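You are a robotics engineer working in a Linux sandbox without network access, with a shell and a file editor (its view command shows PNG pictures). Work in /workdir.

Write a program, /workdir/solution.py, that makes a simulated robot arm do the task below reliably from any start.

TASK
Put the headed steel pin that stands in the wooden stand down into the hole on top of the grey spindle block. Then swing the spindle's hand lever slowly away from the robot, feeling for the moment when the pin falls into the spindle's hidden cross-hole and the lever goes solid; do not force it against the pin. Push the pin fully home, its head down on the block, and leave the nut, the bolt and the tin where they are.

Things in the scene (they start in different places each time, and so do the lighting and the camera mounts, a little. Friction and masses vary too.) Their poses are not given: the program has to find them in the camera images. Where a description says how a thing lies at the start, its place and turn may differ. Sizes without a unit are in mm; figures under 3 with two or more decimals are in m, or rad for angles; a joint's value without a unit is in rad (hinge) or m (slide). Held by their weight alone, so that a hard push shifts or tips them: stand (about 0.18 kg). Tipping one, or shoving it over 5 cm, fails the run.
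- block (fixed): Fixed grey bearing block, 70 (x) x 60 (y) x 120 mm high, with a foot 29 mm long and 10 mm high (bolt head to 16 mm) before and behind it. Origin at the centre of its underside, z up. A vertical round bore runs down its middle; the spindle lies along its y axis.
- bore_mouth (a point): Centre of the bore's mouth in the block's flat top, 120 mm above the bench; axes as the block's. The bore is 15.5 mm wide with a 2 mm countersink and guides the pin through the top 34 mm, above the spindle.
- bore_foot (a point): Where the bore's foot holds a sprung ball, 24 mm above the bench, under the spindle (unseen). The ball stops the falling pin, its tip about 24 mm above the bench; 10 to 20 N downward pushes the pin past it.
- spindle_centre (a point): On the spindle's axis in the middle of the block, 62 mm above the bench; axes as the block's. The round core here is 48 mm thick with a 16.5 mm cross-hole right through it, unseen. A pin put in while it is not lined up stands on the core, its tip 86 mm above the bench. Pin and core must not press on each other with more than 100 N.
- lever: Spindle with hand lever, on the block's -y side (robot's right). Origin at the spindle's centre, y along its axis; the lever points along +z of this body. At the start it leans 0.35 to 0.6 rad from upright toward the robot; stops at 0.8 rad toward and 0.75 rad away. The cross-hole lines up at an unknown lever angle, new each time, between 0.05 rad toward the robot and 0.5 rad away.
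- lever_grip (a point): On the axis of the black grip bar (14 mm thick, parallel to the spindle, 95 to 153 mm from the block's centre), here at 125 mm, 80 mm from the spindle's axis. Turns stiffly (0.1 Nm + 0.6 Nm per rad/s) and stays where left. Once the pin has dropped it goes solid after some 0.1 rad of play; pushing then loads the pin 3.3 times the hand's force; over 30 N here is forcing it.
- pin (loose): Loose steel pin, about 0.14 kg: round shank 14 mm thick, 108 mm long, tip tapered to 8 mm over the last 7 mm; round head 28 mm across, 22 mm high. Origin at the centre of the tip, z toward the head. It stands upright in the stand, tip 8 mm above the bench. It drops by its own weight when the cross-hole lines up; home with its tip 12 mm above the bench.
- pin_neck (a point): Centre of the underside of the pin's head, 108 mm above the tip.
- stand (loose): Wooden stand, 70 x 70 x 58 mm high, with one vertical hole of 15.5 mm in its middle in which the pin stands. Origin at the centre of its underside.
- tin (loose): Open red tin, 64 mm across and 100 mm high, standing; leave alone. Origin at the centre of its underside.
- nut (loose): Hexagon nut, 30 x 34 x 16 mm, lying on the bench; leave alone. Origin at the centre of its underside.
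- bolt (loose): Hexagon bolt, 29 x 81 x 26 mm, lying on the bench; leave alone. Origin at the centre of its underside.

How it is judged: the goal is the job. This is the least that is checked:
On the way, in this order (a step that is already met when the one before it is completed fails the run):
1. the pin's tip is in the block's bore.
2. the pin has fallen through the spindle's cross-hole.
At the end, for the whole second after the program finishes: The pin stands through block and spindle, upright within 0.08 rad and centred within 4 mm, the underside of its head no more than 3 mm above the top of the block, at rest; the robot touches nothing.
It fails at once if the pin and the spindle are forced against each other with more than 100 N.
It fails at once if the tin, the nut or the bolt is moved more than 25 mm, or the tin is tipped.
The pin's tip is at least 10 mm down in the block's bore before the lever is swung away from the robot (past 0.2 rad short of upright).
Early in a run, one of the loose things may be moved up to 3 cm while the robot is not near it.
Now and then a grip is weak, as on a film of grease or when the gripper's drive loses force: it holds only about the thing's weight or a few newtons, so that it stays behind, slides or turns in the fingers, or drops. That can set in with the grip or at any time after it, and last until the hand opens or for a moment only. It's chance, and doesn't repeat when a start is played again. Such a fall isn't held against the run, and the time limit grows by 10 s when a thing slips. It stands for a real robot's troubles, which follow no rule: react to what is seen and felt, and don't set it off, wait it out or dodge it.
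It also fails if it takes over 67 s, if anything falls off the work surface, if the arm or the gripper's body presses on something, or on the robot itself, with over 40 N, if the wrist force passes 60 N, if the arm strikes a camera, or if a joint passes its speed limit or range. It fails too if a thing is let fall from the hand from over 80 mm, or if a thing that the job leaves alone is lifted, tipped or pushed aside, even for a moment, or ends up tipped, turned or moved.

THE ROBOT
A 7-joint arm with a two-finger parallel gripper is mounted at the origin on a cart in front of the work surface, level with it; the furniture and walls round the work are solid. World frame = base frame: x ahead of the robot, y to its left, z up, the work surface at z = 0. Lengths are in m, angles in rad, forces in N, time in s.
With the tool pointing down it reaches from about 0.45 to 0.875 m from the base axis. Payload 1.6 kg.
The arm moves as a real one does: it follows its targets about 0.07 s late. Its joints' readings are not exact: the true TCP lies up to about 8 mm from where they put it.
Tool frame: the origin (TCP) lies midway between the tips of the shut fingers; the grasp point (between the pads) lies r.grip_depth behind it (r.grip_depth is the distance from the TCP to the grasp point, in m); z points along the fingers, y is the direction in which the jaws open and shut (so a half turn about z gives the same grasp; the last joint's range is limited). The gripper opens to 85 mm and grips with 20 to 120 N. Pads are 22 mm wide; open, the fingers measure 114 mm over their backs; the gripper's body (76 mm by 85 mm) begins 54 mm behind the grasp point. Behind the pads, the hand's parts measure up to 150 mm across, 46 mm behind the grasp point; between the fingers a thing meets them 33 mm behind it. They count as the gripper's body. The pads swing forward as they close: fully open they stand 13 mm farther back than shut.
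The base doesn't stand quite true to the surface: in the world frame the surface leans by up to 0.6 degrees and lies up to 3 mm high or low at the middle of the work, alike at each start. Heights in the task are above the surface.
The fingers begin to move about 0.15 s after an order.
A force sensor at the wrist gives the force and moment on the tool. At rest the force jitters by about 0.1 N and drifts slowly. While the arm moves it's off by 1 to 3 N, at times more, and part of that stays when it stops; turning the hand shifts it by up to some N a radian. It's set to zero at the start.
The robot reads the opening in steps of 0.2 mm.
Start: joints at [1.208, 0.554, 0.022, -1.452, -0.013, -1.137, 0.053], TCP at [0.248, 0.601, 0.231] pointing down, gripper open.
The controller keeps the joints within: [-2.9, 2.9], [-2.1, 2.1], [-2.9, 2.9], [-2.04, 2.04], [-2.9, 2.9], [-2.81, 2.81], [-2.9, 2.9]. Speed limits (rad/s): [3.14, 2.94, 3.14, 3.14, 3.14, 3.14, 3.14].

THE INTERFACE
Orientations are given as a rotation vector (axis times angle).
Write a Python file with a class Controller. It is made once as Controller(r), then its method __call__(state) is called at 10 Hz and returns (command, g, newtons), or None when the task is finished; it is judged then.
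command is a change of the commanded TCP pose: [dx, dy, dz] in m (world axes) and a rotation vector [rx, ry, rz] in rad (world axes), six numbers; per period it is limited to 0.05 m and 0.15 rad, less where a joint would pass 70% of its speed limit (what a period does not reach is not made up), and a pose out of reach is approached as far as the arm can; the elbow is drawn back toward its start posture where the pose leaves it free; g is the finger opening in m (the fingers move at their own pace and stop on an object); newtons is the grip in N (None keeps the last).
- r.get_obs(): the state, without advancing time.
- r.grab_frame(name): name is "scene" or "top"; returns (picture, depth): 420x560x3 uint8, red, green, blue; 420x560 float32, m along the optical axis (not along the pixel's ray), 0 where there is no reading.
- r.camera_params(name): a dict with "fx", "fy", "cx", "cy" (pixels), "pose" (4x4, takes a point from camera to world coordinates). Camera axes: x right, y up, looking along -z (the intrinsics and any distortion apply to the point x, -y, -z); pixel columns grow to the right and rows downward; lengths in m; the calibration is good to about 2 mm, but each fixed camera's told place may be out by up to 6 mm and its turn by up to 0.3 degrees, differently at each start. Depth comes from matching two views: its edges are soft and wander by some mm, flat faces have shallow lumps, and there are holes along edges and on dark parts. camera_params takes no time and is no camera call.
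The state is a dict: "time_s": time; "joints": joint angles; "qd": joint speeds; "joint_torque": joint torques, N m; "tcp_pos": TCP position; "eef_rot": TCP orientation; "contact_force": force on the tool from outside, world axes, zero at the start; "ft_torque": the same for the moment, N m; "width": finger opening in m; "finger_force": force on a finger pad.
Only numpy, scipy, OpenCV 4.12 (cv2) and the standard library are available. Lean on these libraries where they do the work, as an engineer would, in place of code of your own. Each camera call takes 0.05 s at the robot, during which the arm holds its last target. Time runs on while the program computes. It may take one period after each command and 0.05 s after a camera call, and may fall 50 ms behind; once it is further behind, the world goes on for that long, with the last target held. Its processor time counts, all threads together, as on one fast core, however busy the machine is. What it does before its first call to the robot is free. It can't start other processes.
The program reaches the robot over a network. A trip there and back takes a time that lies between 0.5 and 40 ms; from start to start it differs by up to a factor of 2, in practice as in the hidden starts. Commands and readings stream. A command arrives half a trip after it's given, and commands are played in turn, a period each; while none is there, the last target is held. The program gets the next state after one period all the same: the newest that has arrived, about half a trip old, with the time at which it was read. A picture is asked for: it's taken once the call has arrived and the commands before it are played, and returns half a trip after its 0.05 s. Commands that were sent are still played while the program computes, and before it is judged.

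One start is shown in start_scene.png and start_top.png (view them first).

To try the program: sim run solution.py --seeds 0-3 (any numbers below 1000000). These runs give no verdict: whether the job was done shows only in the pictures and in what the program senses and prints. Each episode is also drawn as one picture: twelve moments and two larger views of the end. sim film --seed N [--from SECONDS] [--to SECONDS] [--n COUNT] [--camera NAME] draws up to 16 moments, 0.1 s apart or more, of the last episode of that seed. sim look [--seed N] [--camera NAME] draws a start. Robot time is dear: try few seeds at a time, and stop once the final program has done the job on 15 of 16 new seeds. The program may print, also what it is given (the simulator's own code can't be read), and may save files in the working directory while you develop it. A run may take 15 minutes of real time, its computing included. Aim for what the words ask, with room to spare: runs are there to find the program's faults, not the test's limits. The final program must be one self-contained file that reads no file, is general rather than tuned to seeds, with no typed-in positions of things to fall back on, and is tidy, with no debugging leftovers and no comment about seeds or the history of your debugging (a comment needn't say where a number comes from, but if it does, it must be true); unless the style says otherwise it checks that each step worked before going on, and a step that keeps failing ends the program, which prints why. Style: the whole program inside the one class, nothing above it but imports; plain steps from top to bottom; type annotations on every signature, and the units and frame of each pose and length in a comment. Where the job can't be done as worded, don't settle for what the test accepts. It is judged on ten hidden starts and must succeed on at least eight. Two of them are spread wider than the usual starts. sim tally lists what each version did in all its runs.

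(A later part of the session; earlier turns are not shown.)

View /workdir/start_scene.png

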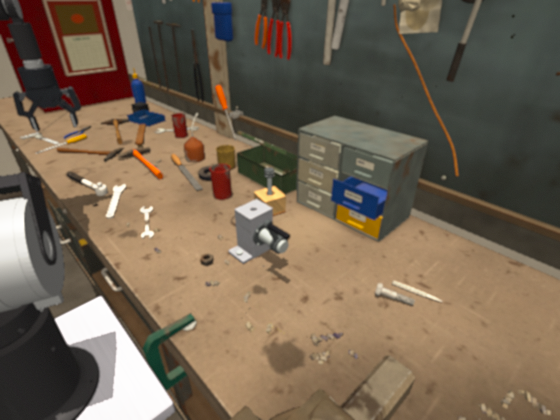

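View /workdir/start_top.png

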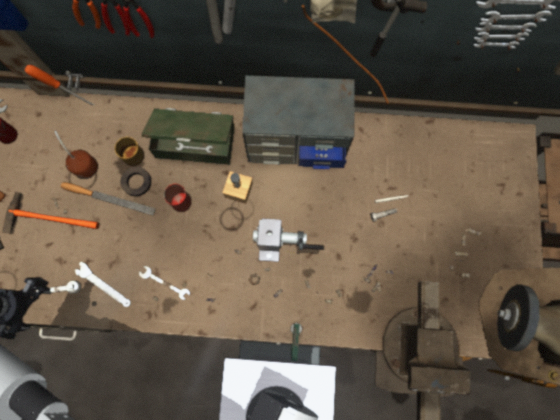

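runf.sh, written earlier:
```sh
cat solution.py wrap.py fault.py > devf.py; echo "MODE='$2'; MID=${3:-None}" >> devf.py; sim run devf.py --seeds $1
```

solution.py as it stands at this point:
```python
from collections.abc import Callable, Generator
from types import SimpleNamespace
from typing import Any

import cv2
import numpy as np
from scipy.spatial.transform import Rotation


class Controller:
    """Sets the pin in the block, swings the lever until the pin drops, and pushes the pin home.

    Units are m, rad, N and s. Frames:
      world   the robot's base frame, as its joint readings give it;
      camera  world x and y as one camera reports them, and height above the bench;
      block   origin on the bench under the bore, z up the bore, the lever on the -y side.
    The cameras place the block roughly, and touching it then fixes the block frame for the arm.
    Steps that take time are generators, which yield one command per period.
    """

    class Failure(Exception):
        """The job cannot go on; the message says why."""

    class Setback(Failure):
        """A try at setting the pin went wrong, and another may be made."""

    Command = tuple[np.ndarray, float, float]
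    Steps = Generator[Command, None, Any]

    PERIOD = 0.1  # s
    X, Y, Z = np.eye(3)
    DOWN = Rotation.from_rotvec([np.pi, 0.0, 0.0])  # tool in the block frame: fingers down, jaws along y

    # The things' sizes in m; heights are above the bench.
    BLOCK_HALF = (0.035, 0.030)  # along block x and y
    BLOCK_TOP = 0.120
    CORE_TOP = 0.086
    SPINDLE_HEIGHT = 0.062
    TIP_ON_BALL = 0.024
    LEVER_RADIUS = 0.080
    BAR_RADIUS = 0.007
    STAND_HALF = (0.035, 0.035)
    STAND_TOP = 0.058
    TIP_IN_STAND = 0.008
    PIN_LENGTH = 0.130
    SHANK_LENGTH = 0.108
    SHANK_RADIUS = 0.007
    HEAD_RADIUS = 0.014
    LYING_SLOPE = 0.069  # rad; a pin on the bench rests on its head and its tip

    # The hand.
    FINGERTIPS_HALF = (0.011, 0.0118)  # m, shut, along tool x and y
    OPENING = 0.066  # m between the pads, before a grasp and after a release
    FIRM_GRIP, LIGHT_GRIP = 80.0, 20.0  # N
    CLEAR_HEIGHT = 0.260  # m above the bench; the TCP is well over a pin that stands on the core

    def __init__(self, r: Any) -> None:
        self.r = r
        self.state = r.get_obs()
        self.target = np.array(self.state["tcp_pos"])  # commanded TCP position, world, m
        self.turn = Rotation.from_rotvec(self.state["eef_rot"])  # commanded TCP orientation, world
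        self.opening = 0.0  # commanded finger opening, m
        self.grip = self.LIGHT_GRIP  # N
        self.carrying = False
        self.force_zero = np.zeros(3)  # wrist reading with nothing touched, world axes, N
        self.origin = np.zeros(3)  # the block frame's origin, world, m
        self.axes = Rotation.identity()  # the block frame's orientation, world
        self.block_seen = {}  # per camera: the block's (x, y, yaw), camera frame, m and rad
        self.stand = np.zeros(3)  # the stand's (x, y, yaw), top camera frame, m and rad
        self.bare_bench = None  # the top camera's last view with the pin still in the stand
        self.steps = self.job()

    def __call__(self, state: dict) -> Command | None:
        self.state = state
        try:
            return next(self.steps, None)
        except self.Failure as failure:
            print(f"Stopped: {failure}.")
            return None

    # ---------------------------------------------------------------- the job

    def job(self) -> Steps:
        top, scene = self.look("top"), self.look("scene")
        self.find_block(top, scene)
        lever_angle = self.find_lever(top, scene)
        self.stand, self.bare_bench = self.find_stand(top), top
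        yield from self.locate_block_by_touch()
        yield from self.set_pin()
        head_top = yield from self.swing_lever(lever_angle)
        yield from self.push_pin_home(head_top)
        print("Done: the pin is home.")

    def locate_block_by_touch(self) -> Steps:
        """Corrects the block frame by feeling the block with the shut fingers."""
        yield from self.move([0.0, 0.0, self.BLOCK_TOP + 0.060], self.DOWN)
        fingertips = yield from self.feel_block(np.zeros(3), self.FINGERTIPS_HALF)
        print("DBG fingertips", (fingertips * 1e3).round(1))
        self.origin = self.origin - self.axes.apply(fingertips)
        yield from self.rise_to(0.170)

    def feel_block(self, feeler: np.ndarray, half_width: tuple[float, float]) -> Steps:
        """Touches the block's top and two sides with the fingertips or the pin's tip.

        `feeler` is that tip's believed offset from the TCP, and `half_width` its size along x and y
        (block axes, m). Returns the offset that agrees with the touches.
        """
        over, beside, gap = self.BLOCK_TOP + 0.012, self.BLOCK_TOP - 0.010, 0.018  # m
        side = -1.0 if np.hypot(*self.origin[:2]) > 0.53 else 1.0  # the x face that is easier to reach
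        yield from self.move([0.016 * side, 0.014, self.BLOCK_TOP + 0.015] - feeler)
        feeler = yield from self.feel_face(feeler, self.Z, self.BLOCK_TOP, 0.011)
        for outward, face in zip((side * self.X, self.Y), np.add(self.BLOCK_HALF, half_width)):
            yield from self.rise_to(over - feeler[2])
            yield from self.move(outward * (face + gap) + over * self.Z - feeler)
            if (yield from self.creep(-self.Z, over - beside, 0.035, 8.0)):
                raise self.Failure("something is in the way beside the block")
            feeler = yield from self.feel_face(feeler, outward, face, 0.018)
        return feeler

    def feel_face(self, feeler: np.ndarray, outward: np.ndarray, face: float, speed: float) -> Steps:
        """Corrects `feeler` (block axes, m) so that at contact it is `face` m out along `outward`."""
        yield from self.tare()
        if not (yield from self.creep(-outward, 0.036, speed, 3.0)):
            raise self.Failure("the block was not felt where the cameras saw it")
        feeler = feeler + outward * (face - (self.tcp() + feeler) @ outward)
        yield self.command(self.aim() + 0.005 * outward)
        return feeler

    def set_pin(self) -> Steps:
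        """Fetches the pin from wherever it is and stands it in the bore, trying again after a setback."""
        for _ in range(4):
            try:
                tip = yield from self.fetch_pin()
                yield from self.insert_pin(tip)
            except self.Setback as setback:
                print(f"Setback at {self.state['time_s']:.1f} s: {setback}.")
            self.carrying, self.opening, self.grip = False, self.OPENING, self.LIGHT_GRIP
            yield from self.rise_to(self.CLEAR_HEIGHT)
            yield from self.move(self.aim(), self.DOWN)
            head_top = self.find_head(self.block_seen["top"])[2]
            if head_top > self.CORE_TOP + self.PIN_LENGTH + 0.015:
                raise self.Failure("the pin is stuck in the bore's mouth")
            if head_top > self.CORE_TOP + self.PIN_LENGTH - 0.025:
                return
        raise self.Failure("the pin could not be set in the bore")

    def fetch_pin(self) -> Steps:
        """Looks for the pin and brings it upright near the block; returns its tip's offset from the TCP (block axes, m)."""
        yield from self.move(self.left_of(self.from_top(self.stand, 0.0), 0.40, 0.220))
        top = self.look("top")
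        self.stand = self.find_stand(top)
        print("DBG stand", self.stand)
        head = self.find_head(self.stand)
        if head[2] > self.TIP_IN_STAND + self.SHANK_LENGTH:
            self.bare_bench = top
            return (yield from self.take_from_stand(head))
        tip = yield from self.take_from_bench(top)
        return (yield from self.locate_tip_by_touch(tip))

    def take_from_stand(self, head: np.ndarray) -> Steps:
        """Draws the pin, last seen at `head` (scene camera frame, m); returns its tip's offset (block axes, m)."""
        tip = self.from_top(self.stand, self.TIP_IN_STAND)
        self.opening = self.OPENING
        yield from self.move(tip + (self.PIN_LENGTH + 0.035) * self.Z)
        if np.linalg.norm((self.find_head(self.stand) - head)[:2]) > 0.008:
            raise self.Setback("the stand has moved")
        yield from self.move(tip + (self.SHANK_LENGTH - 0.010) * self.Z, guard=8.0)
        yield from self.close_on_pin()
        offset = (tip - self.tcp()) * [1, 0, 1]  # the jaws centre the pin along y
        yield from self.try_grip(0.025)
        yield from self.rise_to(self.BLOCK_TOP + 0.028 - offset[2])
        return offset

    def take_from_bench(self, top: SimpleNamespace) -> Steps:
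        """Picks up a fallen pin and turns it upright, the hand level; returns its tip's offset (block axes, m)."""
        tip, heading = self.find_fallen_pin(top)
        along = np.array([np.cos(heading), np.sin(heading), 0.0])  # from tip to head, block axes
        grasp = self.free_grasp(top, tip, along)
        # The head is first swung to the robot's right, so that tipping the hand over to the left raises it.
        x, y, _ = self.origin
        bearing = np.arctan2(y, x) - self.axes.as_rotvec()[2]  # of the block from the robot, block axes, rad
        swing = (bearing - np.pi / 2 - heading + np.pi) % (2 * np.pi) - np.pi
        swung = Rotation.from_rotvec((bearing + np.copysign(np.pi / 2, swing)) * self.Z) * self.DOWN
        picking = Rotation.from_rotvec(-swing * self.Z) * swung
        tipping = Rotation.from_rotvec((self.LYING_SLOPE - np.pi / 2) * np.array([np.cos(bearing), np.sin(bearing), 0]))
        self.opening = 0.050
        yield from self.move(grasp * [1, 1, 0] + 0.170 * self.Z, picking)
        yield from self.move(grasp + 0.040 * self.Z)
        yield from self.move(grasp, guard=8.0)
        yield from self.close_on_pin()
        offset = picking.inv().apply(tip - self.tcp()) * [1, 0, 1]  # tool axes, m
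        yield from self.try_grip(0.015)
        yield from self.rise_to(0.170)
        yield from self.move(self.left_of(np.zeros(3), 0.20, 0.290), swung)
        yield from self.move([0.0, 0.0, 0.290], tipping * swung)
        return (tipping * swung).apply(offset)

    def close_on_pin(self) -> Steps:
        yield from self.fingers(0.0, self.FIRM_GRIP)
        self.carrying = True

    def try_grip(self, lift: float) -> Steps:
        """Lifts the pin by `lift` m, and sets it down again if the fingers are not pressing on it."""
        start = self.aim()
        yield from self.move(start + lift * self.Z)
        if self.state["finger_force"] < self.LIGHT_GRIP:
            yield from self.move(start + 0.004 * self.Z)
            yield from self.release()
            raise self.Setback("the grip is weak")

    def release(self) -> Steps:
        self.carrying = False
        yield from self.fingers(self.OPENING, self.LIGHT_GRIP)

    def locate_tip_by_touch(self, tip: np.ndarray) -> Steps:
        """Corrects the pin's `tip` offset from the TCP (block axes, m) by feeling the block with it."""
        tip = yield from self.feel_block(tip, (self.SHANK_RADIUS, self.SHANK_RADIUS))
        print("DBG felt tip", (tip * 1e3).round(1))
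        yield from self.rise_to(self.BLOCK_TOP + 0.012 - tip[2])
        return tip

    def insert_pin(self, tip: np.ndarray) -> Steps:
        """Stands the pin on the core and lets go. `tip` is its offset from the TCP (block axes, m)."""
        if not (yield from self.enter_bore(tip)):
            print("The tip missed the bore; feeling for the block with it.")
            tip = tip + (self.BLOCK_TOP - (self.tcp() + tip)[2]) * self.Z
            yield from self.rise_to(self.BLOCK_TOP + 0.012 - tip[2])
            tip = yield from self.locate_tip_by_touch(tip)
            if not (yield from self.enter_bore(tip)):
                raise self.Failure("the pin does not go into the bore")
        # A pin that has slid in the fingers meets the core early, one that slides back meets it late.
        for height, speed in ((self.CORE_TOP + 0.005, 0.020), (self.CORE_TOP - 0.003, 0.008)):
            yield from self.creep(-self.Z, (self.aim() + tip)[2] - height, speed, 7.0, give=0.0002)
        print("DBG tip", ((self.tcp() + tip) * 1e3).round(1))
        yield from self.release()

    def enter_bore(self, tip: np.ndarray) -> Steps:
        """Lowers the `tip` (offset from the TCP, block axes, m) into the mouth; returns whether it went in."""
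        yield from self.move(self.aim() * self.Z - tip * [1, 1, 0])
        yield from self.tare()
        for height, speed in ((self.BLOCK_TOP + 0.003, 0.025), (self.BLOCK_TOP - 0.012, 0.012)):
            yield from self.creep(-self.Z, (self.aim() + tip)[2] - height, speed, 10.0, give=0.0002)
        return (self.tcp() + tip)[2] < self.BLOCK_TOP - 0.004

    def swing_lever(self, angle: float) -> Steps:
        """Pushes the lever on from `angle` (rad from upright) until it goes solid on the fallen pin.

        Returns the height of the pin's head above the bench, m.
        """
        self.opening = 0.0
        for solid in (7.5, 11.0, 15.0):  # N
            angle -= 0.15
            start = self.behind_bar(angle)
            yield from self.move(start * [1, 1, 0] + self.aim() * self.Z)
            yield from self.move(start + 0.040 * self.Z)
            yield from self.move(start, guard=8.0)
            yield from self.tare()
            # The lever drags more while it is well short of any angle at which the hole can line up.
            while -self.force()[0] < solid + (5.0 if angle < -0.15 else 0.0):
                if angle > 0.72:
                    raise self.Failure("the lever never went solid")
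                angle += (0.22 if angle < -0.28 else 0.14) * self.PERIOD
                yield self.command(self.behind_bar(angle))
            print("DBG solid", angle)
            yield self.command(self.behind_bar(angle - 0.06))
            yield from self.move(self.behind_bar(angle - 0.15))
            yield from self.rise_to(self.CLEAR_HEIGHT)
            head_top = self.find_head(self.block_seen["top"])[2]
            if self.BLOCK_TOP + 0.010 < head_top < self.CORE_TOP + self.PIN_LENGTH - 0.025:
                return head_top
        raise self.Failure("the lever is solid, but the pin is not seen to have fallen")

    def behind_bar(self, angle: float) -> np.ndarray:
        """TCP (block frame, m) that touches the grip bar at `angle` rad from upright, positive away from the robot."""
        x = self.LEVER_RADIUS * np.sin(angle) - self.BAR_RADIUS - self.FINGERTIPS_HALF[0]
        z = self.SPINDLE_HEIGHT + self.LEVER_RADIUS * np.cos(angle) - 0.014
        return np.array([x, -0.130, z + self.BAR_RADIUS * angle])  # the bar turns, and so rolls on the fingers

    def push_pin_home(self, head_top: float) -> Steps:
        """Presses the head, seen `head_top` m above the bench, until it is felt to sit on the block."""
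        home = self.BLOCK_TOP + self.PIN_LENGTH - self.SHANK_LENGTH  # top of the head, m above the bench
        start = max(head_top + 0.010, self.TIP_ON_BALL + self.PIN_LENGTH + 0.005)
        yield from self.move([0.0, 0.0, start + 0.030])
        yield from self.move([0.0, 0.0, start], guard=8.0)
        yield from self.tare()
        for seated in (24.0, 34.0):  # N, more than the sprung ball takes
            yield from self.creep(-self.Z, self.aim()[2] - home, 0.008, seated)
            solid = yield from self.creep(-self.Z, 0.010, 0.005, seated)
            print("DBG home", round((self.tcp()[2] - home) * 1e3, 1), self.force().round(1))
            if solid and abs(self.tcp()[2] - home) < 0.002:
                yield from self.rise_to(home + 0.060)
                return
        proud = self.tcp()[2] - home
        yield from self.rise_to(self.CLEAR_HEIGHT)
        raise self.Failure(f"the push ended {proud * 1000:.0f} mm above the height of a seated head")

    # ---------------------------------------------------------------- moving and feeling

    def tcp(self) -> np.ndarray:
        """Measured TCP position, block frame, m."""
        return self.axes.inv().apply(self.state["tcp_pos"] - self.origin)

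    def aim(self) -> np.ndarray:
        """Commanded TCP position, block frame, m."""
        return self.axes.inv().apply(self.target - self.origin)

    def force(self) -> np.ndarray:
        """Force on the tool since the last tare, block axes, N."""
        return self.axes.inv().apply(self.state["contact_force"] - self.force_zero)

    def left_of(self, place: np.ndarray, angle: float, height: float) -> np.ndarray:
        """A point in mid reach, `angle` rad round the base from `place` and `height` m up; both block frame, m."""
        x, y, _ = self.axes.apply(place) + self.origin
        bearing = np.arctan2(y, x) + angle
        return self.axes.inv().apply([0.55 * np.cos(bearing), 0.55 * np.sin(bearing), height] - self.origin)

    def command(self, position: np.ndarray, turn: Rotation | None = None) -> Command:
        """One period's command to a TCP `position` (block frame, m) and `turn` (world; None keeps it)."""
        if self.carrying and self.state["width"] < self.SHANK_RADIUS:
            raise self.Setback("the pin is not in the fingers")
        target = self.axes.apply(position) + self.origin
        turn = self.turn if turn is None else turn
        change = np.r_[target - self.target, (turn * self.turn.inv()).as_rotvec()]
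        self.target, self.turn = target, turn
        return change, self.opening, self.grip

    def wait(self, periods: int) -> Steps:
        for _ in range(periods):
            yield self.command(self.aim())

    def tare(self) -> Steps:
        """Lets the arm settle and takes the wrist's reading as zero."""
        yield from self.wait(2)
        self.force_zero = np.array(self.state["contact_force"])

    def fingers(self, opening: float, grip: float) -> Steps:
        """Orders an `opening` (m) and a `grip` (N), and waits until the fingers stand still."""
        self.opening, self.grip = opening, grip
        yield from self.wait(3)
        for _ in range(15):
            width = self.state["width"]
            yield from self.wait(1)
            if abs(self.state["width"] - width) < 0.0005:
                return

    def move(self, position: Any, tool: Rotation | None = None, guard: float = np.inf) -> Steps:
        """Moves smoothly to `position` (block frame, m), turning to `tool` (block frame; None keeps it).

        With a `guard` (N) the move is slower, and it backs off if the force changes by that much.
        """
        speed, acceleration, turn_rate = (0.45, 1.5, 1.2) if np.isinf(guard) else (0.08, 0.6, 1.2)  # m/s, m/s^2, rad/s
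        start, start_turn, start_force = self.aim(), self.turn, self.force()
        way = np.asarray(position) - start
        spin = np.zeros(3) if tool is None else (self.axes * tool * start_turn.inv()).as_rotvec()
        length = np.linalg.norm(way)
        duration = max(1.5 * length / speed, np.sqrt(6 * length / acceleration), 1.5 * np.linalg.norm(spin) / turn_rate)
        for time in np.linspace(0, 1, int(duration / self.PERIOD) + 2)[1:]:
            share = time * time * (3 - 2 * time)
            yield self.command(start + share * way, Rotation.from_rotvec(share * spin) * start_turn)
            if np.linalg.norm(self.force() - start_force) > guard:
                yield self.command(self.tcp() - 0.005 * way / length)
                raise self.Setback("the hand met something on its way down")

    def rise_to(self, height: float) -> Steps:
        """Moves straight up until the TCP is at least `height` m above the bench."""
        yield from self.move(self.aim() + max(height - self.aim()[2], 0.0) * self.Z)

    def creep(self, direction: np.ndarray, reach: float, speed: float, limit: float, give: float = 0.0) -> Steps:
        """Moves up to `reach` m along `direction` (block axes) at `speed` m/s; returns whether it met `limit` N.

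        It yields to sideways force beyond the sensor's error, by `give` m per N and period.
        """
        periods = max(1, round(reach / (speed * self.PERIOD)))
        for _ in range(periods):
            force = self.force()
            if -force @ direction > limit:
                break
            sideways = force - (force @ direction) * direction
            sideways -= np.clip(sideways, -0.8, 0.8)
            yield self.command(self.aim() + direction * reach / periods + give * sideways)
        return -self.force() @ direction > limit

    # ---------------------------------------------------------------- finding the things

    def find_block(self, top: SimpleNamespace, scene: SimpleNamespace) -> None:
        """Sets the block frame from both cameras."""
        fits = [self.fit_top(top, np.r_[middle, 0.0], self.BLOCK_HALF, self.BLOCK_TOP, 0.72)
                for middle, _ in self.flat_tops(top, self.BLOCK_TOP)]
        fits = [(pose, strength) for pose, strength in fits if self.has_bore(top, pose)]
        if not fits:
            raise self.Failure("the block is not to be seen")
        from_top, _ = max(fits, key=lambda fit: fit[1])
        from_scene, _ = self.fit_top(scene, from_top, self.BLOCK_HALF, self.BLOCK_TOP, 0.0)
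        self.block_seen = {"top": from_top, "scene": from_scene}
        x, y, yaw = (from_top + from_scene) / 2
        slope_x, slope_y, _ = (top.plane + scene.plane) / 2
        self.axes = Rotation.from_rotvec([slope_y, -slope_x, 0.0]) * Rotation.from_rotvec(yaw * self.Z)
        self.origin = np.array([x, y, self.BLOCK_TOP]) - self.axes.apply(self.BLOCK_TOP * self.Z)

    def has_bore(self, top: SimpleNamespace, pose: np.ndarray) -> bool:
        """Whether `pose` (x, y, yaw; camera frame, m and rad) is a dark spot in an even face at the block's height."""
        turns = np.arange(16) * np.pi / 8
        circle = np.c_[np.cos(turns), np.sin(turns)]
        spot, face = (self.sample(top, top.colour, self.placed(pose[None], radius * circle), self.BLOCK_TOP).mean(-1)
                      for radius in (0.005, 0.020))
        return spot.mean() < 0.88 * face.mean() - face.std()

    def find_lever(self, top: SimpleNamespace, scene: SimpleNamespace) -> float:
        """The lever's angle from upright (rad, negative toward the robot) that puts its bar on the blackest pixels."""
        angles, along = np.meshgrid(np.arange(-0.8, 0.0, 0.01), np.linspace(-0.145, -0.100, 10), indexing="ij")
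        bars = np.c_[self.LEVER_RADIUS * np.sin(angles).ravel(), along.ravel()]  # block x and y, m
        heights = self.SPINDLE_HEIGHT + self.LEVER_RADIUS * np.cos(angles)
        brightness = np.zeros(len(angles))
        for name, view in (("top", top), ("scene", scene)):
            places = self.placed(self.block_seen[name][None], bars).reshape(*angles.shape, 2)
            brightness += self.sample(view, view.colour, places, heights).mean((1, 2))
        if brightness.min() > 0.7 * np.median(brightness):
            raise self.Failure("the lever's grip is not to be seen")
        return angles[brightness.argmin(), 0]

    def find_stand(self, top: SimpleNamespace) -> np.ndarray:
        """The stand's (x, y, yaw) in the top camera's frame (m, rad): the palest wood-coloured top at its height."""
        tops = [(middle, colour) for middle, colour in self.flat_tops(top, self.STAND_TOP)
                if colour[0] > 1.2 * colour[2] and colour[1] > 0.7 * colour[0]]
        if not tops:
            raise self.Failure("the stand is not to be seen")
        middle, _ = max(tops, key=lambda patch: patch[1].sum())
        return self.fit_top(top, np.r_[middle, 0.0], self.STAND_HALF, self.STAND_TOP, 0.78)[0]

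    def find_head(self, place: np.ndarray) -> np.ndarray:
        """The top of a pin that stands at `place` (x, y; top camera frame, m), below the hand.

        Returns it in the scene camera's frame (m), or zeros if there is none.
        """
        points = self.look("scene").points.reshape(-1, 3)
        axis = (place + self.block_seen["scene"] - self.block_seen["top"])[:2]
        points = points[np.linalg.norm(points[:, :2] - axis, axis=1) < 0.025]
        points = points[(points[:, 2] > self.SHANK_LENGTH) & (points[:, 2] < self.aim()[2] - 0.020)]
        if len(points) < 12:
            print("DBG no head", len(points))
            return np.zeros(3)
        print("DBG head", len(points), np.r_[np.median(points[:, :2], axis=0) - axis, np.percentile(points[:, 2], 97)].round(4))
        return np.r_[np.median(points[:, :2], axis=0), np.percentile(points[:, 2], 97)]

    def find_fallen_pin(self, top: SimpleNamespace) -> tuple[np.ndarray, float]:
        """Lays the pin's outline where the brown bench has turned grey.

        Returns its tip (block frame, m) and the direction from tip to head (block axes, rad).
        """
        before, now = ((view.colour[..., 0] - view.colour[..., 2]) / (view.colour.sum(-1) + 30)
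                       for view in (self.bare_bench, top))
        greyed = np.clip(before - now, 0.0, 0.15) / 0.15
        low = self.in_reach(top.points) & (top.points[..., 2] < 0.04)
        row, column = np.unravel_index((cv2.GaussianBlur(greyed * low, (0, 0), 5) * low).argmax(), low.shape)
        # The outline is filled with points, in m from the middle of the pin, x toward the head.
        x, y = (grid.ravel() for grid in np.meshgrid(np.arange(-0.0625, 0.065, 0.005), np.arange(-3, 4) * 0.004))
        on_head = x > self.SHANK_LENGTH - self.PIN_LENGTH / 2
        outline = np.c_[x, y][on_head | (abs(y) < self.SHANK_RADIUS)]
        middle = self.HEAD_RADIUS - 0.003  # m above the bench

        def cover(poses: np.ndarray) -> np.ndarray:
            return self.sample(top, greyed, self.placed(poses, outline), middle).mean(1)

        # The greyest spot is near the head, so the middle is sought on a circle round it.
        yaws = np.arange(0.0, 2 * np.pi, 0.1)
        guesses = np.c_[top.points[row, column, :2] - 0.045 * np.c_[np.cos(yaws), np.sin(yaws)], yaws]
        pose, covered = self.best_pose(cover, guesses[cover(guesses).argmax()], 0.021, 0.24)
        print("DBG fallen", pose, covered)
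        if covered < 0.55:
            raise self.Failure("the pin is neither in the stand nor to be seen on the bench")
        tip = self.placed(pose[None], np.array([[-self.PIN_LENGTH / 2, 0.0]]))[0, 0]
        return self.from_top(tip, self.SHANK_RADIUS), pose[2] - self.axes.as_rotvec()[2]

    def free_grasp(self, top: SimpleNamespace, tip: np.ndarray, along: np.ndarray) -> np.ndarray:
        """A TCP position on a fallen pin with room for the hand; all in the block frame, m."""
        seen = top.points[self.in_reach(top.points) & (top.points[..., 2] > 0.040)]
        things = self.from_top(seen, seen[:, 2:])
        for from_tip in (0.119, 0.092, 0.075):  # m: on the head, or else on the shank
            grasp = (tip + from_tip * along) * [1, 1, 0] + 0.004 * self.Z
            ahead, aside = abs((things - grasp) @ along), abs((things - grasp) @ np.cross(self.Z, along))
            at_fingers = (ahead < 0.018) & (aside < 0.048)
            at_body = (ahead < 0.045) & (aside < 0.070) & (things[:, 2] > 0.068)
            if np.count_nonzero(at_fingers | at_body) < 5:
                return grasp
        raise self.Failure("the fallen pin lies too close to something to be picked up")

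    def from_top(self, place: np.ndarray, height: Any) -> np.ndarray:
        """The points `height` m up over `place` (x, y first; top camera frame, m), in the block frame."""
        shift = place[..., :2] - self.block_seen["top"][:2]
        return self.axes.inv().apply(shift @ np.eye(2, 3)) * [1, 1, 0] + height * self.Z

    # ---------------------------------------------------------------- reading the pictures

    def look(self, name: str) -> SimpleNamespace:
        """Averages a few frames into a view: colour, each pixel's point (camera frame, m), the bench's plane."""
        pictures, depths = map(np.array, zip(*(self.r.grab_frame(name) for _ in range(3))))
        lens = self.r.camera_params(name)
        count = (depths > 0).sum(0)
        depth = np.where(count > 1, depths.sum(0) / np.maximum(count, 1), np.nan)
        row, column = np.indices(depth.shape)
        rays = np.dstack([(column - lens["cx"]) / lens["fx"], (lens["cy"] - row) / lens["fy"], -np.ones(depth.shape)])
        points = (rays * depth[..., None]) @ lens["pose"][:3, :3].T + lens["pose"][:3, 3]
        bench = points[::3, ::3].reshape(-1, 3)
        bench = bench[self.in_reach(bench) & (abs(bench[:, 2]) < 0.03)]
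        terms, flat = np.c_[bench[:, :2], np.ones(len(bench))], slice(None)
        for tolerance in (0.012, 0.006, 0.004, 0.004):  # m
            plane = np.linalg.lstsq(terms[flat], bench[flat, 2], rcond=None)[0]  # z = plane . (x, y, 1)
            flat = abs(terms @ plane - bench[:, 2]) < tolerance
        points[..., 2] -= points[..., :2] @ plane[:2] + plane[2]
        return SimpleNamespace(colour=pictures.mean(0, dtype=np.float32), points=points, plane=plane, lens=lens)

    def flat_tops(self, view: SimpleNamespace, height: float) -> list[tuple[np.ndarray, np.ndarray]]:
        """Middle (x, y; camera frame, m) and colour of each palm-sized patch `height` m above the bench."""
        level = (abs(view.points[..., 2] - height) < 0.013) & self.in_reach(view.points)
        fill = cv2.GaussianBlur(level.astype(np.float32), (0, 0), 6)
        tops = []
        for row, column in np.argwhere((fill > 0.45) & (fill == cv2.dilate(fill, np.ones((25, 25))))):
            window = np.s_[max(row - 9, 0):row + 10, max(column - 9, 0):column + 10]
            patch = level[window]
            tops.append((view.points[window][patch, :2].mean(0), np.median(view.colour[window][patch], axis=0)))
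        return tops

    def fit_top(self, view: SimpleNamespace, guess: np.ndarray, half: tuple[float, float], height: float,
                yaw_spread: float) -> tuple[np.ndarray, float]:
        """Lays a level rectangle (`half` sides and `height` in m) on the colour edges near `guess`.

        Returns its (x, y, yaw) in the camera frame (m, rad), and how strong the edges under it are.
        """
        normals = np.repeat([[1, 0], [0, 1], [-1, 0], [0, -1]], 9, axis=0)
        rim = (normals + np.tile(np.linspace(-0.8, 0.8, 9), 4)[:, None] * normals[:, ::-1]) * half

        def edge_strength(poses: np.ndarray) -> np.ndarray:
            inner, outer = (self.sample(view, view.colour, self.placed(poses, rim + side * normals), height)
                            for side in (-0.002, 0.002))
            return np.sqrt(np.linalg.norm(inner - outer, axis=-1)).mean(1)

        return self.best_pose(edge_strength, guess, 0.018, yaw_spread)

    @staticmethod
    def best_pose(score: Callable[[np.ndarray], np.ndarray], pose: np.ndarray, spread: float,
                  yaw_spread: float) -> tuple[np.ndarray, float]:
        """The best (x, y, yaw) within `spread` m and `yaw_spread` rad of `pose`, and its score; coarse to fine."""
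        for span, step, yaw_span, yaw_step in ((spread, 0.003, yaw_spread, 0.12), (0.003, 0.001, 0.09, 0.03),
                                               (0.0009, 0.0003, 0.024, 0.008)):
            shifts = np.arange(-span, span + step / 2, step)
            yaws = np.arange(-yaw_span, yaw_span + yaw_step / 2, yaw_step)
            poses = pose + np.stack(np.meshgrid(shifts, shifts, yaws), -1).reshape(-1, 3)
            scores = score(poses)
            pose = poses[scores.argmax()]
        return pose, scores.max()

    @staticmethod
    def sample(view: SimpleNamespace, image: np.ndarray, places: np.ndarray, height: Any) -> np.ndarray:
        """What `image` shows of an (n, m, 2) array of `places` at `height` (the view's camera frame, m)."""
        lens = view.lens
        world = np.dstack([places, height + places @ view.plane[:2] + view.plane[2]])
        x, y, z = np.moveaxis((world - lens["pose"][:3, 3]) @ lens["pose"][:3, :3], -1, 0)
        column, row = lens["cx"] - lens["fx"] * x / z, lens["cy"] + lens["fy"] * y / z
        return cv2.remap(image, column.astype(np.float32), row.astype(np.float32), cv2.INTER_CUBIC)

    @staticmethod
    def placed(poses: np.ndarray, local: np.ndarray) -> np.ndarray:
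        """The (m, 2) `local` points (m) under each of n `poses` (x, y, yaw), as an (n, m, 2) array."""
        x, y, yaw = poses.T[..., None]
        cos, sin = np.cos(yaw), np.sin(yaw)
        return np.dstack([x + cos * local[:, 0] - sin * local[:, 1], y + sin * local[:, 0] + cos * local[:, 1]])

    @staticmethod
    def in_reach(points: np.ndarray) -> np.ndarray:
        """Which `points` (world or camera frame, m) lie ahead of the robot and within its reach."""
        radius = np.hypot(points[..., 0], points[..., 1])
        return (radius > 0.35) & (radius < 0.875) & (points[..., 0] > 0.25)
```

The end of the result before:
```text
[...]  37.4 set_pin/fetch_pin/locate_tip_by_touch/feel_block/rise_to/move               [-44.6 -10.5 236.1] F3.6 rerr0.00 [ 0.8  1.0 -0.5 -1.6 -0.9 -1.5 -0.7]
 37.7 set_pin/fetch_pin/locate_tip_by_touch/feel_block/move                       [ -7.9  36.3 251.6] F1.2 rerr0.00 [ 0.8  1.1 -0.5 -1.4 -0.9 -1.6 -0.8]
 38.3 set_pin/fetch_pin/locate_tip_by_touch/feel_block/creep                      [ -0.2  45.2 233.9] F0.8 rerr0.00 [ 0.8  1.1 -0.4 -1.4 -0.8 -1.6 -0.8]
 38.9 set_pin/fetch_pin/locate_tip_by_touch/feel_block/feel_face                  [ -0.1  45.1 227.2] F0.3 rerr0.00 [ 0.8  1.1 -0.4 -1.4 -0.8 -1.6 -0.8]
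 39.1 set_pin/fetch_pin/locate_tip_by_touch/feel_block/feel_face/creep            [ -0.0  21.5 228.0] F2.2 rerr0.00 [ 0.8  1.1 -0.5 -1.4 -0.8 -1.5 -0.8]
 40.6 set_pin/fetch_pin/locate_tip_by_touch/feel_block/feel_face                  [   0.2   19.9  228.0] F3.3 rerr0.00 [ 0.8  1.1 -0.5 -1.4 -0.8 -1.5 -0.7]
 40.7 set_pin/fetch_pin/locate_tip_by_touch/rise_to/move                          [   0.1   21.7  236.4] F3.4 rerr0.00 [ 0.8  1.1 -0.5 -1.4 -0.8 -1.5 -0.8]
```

```bash
cd /workdir; python3 - <<'E'
s=open('solution.py').read()
s=''.join(l for l in s.splitlines(True) if 'DBG' not in l)
def r(a,b,n=1):
    global s
    assert s.count(a)==n,(a,s.count(a)); s=s.replace(a,b)
r('''        if not (yield from self.creep(-outward, 0.036, speed, 3.0)):
            raise self.Failure("the block was not felt where the cameras saw it")
        feeler =''','''        end = self.aim() @ outward - 0.036  # m along `outward`
        while self.force() @ outward < 3.0:
            if not (yield from self.creep(-outward, self.aim() @ outward - end, speed, 3.0)):
                raise self.Failure("the block was not felt where the cameras saw it")
            yield from self.wait(1)  # a real contact lasts; an error of the sensor passes
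        feeler =''')
r('''            yield from self.move(start + 0.004 * self.Z)
''','''            yield from self.tare()
            yield from self.creep(-self.Z, lift - 0.002, 0.025, 4.0)
''')
r('''        start = self.aim()
        yield from self.move(start + lift * self.Z)
''','''        yield from self.move(self.aim() + lift * self.Z)
''')
r("self.BLOCK_TOP + 0.028 - offset[2])","self.BLOCK_TOP + 0.034 - offset[2])  # clears the block even if the pin has slid")
r("CLEAR_HEIGHT = 0.260","CLEAR_HEIGHT = 0.280")
r('self.find_head(self.block_seen["top"])[2]','self.find_head(self.block_seen["top"], self.CORE_TOP)[2]',2)
r('self.find_head(self.stand)','self.find_head(self.stand, self.TIP_IN_STAND)',2)
i=s.index('    def find_head');j=s.index('    def find_fallen_pin')
s=s[:i]+'''    def find_head(self, place: np.ndarray, tip_height: float) -> np.ndarray:
        """The top of a pin that stands at `place` (x, y; top camera frame, m), its tip at most `tip_height` m up.

        Returns it in the scene camera's frame (m), or zeros if there is none.
        """
        points = self.look("scene").points.reshape(-1, 3)
        axis = (place + self.block_seen["scene"] - self.block_seen["top"])[:2]
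        points = points[np.linalg.norm(points[:, :2] - axis, axis=1) < 0.028]
        points = points[(points[:, 2] > 0.100) & (points[:, 2] < tip_height + self.PIN_LENGTH + 0.025)]
        if len(points) < 12:
            return np.zeros(3)
        return np.r_[np.median(points[:, :2], axis=0), np.sort(points[:, 2])[-5]]  # a few stray points are left out

'''+s[j:]
r("(self.PIN_LENGTH + 0.035) * self.Z","(self.PIN_LENGTH + 0.045) * self.Z")
r('''        yield from self.move(tip + (self.SHANK_LENGTH - 0.010) * self.Z, guard=8.0)
''','''        yield from self.move(tip + (self.SHANK_LENGTH - 0.010) * self.Z, guard=8.0)
''')
r('raise self.Failure("the pin is neither','raise self.Setback("the pin is neither')
r("colour[0] > 1.2 * colour[2]","colour[0] > 1.12 * colour[2]")
r('''        """Looks for the pin and brings it upright near the block; returns its tip's offset from the TCP (block axes, m)."""''','''        """Looks for the pin and takes it up; returns its tip's offset from the TCP (block axes, m)."""''')
r('''        speed, acceleration, turn_rate = (0.45, 1.5, 1.2) if np.isinf(guard) else (0.08, 0.6, 1.2)  # m/s, m/s^2, rad/s
''','''        speed, acceleration = (0.45, 1.5) if np.isinf(guard) else (0.08, 0.6)  # m/s, m/s^2
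        turn_rate = 1.2  # rad/s
''')
r('''        tipping = Rotation.from_rotvec((self.LYING_SLOPE - np.pi / 2) * np.array([np.cos(bearing), np.sin(bearing), 0]))
''','''        outward = np.array([np.cos(bearing), np.sin(bearing), 0.0])
        tipping = Rotation.from_rotvec((self.LYING_SLOPE - np.pi / 2) * outward)
''')
r('''        """TCP (block frame, m) that touches the grip bar at `angle` rad from upright, positive away from the robot."""''','''        """TCP (block frame, m) that touches the grip bar at `angle` rad from upright, away from the robot."""''')
r("    # ---------------------------------------------------------------- the job\n\n","    # ---------------------------------------------------------------- the job\n    # Positions handed to the moves are in the block frame, m.\n\n")
open('solution.py','w').write(s)
E
cat >> wrap.py <<'E'
    def find_head(self, *a):
        h = super().find_head(*a); print('head', h.round(4)); return h
    def feel_block(self, f, w):
        g = yield from super().feel_block(f, w); print('felt', ((g-f)*1e3).round(1)); return g
    def release(self):
        print('release at', (self.tcp()*1e3).round(1), self.force().round(1)); yield from super().release()
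    def free_grasp(self, top, tip, along):
        g = super().free_grasp(top, tip, along); print('grasp at', ((g-tip)@along).round(3), tip.round(3), along.round(2)); return g
E
cat >> fault.py <<'E'
    weak = False
    def close_on_pin(self):
        if MODE == 'slide' and self.weak:
            yield from self.move(self.aim() + 0.018 * self.Z); yield from self.wait(2)
        yield from super().close_on_pin()
    def take_from_stand(self, h):
        t = yield from super().take_from_stand(h)
        if MODE == 'slide':
            self.done = True; t = t + 0.018 * self.Z
        return t
    def __call__(self, s):
        if MODE == 'slide' and not self.weak and self.carrying:
            s = dict(s, finger_force=2.0)
        if MODE == 'slide' and s['time_s'] > 20: self.weak = True
        return super().__call__(s)
E
awk 'length>120' solution.py; bash runf.sh 4 miss; bash runf.sh 6 slide; bash runf.sh 9 drop "[-0.01,0.10,0]"
```

```text
seed 4: ran (32.96 s, 0.38 s of it while the program computed)
  peaks (forces smoothed over 0.04 s; joint_speed as a share of its limit): {'wrist_N': 29.02, 'joint_speed': 0.28}
  printed:
    id 845c52
    felt [-1.7 -3.   1.2]
    head [0.4307 0.3268 0.1374]
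    head [0.43   0.3296 0.1383]
    spoil 0.26315230345252516
    The tip missed the bore; feeling for the block with it.
    felt [-17.2  -3.9  -0.1]
    Stopped: the pin does not go into the bore.
seed 4 drawn, picture: /workdir/pics/film_28_4.png
1 run
seed 6: ran (48.13 s, 0.81 s of it while the program computed)
  peaks (forces smoothed over 0.04 s; joint_speed as a share of its limit): {'wrist_N': 28.65, 'joint_speed': 0.26}
  printed:
    id fe70e2
    felt [ 1.4 -6.3  1.4]
    head [0.5    0.2858 0.1341]
    head [0.501  0.2868 0.1337]
    release at [-43.4 217.7 110.3] [0.6 0.1 0.2]
    Setback at 18.5 s: the grip is weak.
    head [0.5473 0.0694 0.1211]
    head [0.5008 0.2848 0.1337]
    head [0.5015 0.2863 0.1327]
    release at [  2.3   1.2 203. ] [-0.2  1.1 17.4]
    head [0.5476 0.0697 0.2129]
    head [0.5414 0.0653 0.1522]
    Done: the pin is home.
seed 6 drawn, picture: /workdir/pics/film_29_6.png
1 run
seed 9: ran (54.09 s, 0.65 s of it while the program computed)
  peaks (forces smoothed over 0.04 s; joint_speed as a share of its limit): {'wrist_N': 30.55, 'joint_speed': 0.43}
  printed:
    id dc759e
    felt [ 6.1 -1.9  1.3]
    head [0.5024 0.3484 0.135 ]
    head [0.5009 0.3459 0.1353]
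    lay 3.752474839862746 [-0.01  0.1   0.  ]
    Setback at 20.5 s: harness drop.
    head [0.4934 0.0879 0.1239]
    head [0. 0. 0.]
    grasp at 0.119 [0.066 0.156 0.007] [-0.89 -0.45  0.  ]
    felt [5.5 8.2 4.9]
    The tip missed the bore; feeling for the block with it.
    felt [ 0.  -0.8  0.1]
    Stopped: the pin does not go into the bore.
seed 9 drawn, picture: /workdir/pics/film_30_9.png
1 run
```

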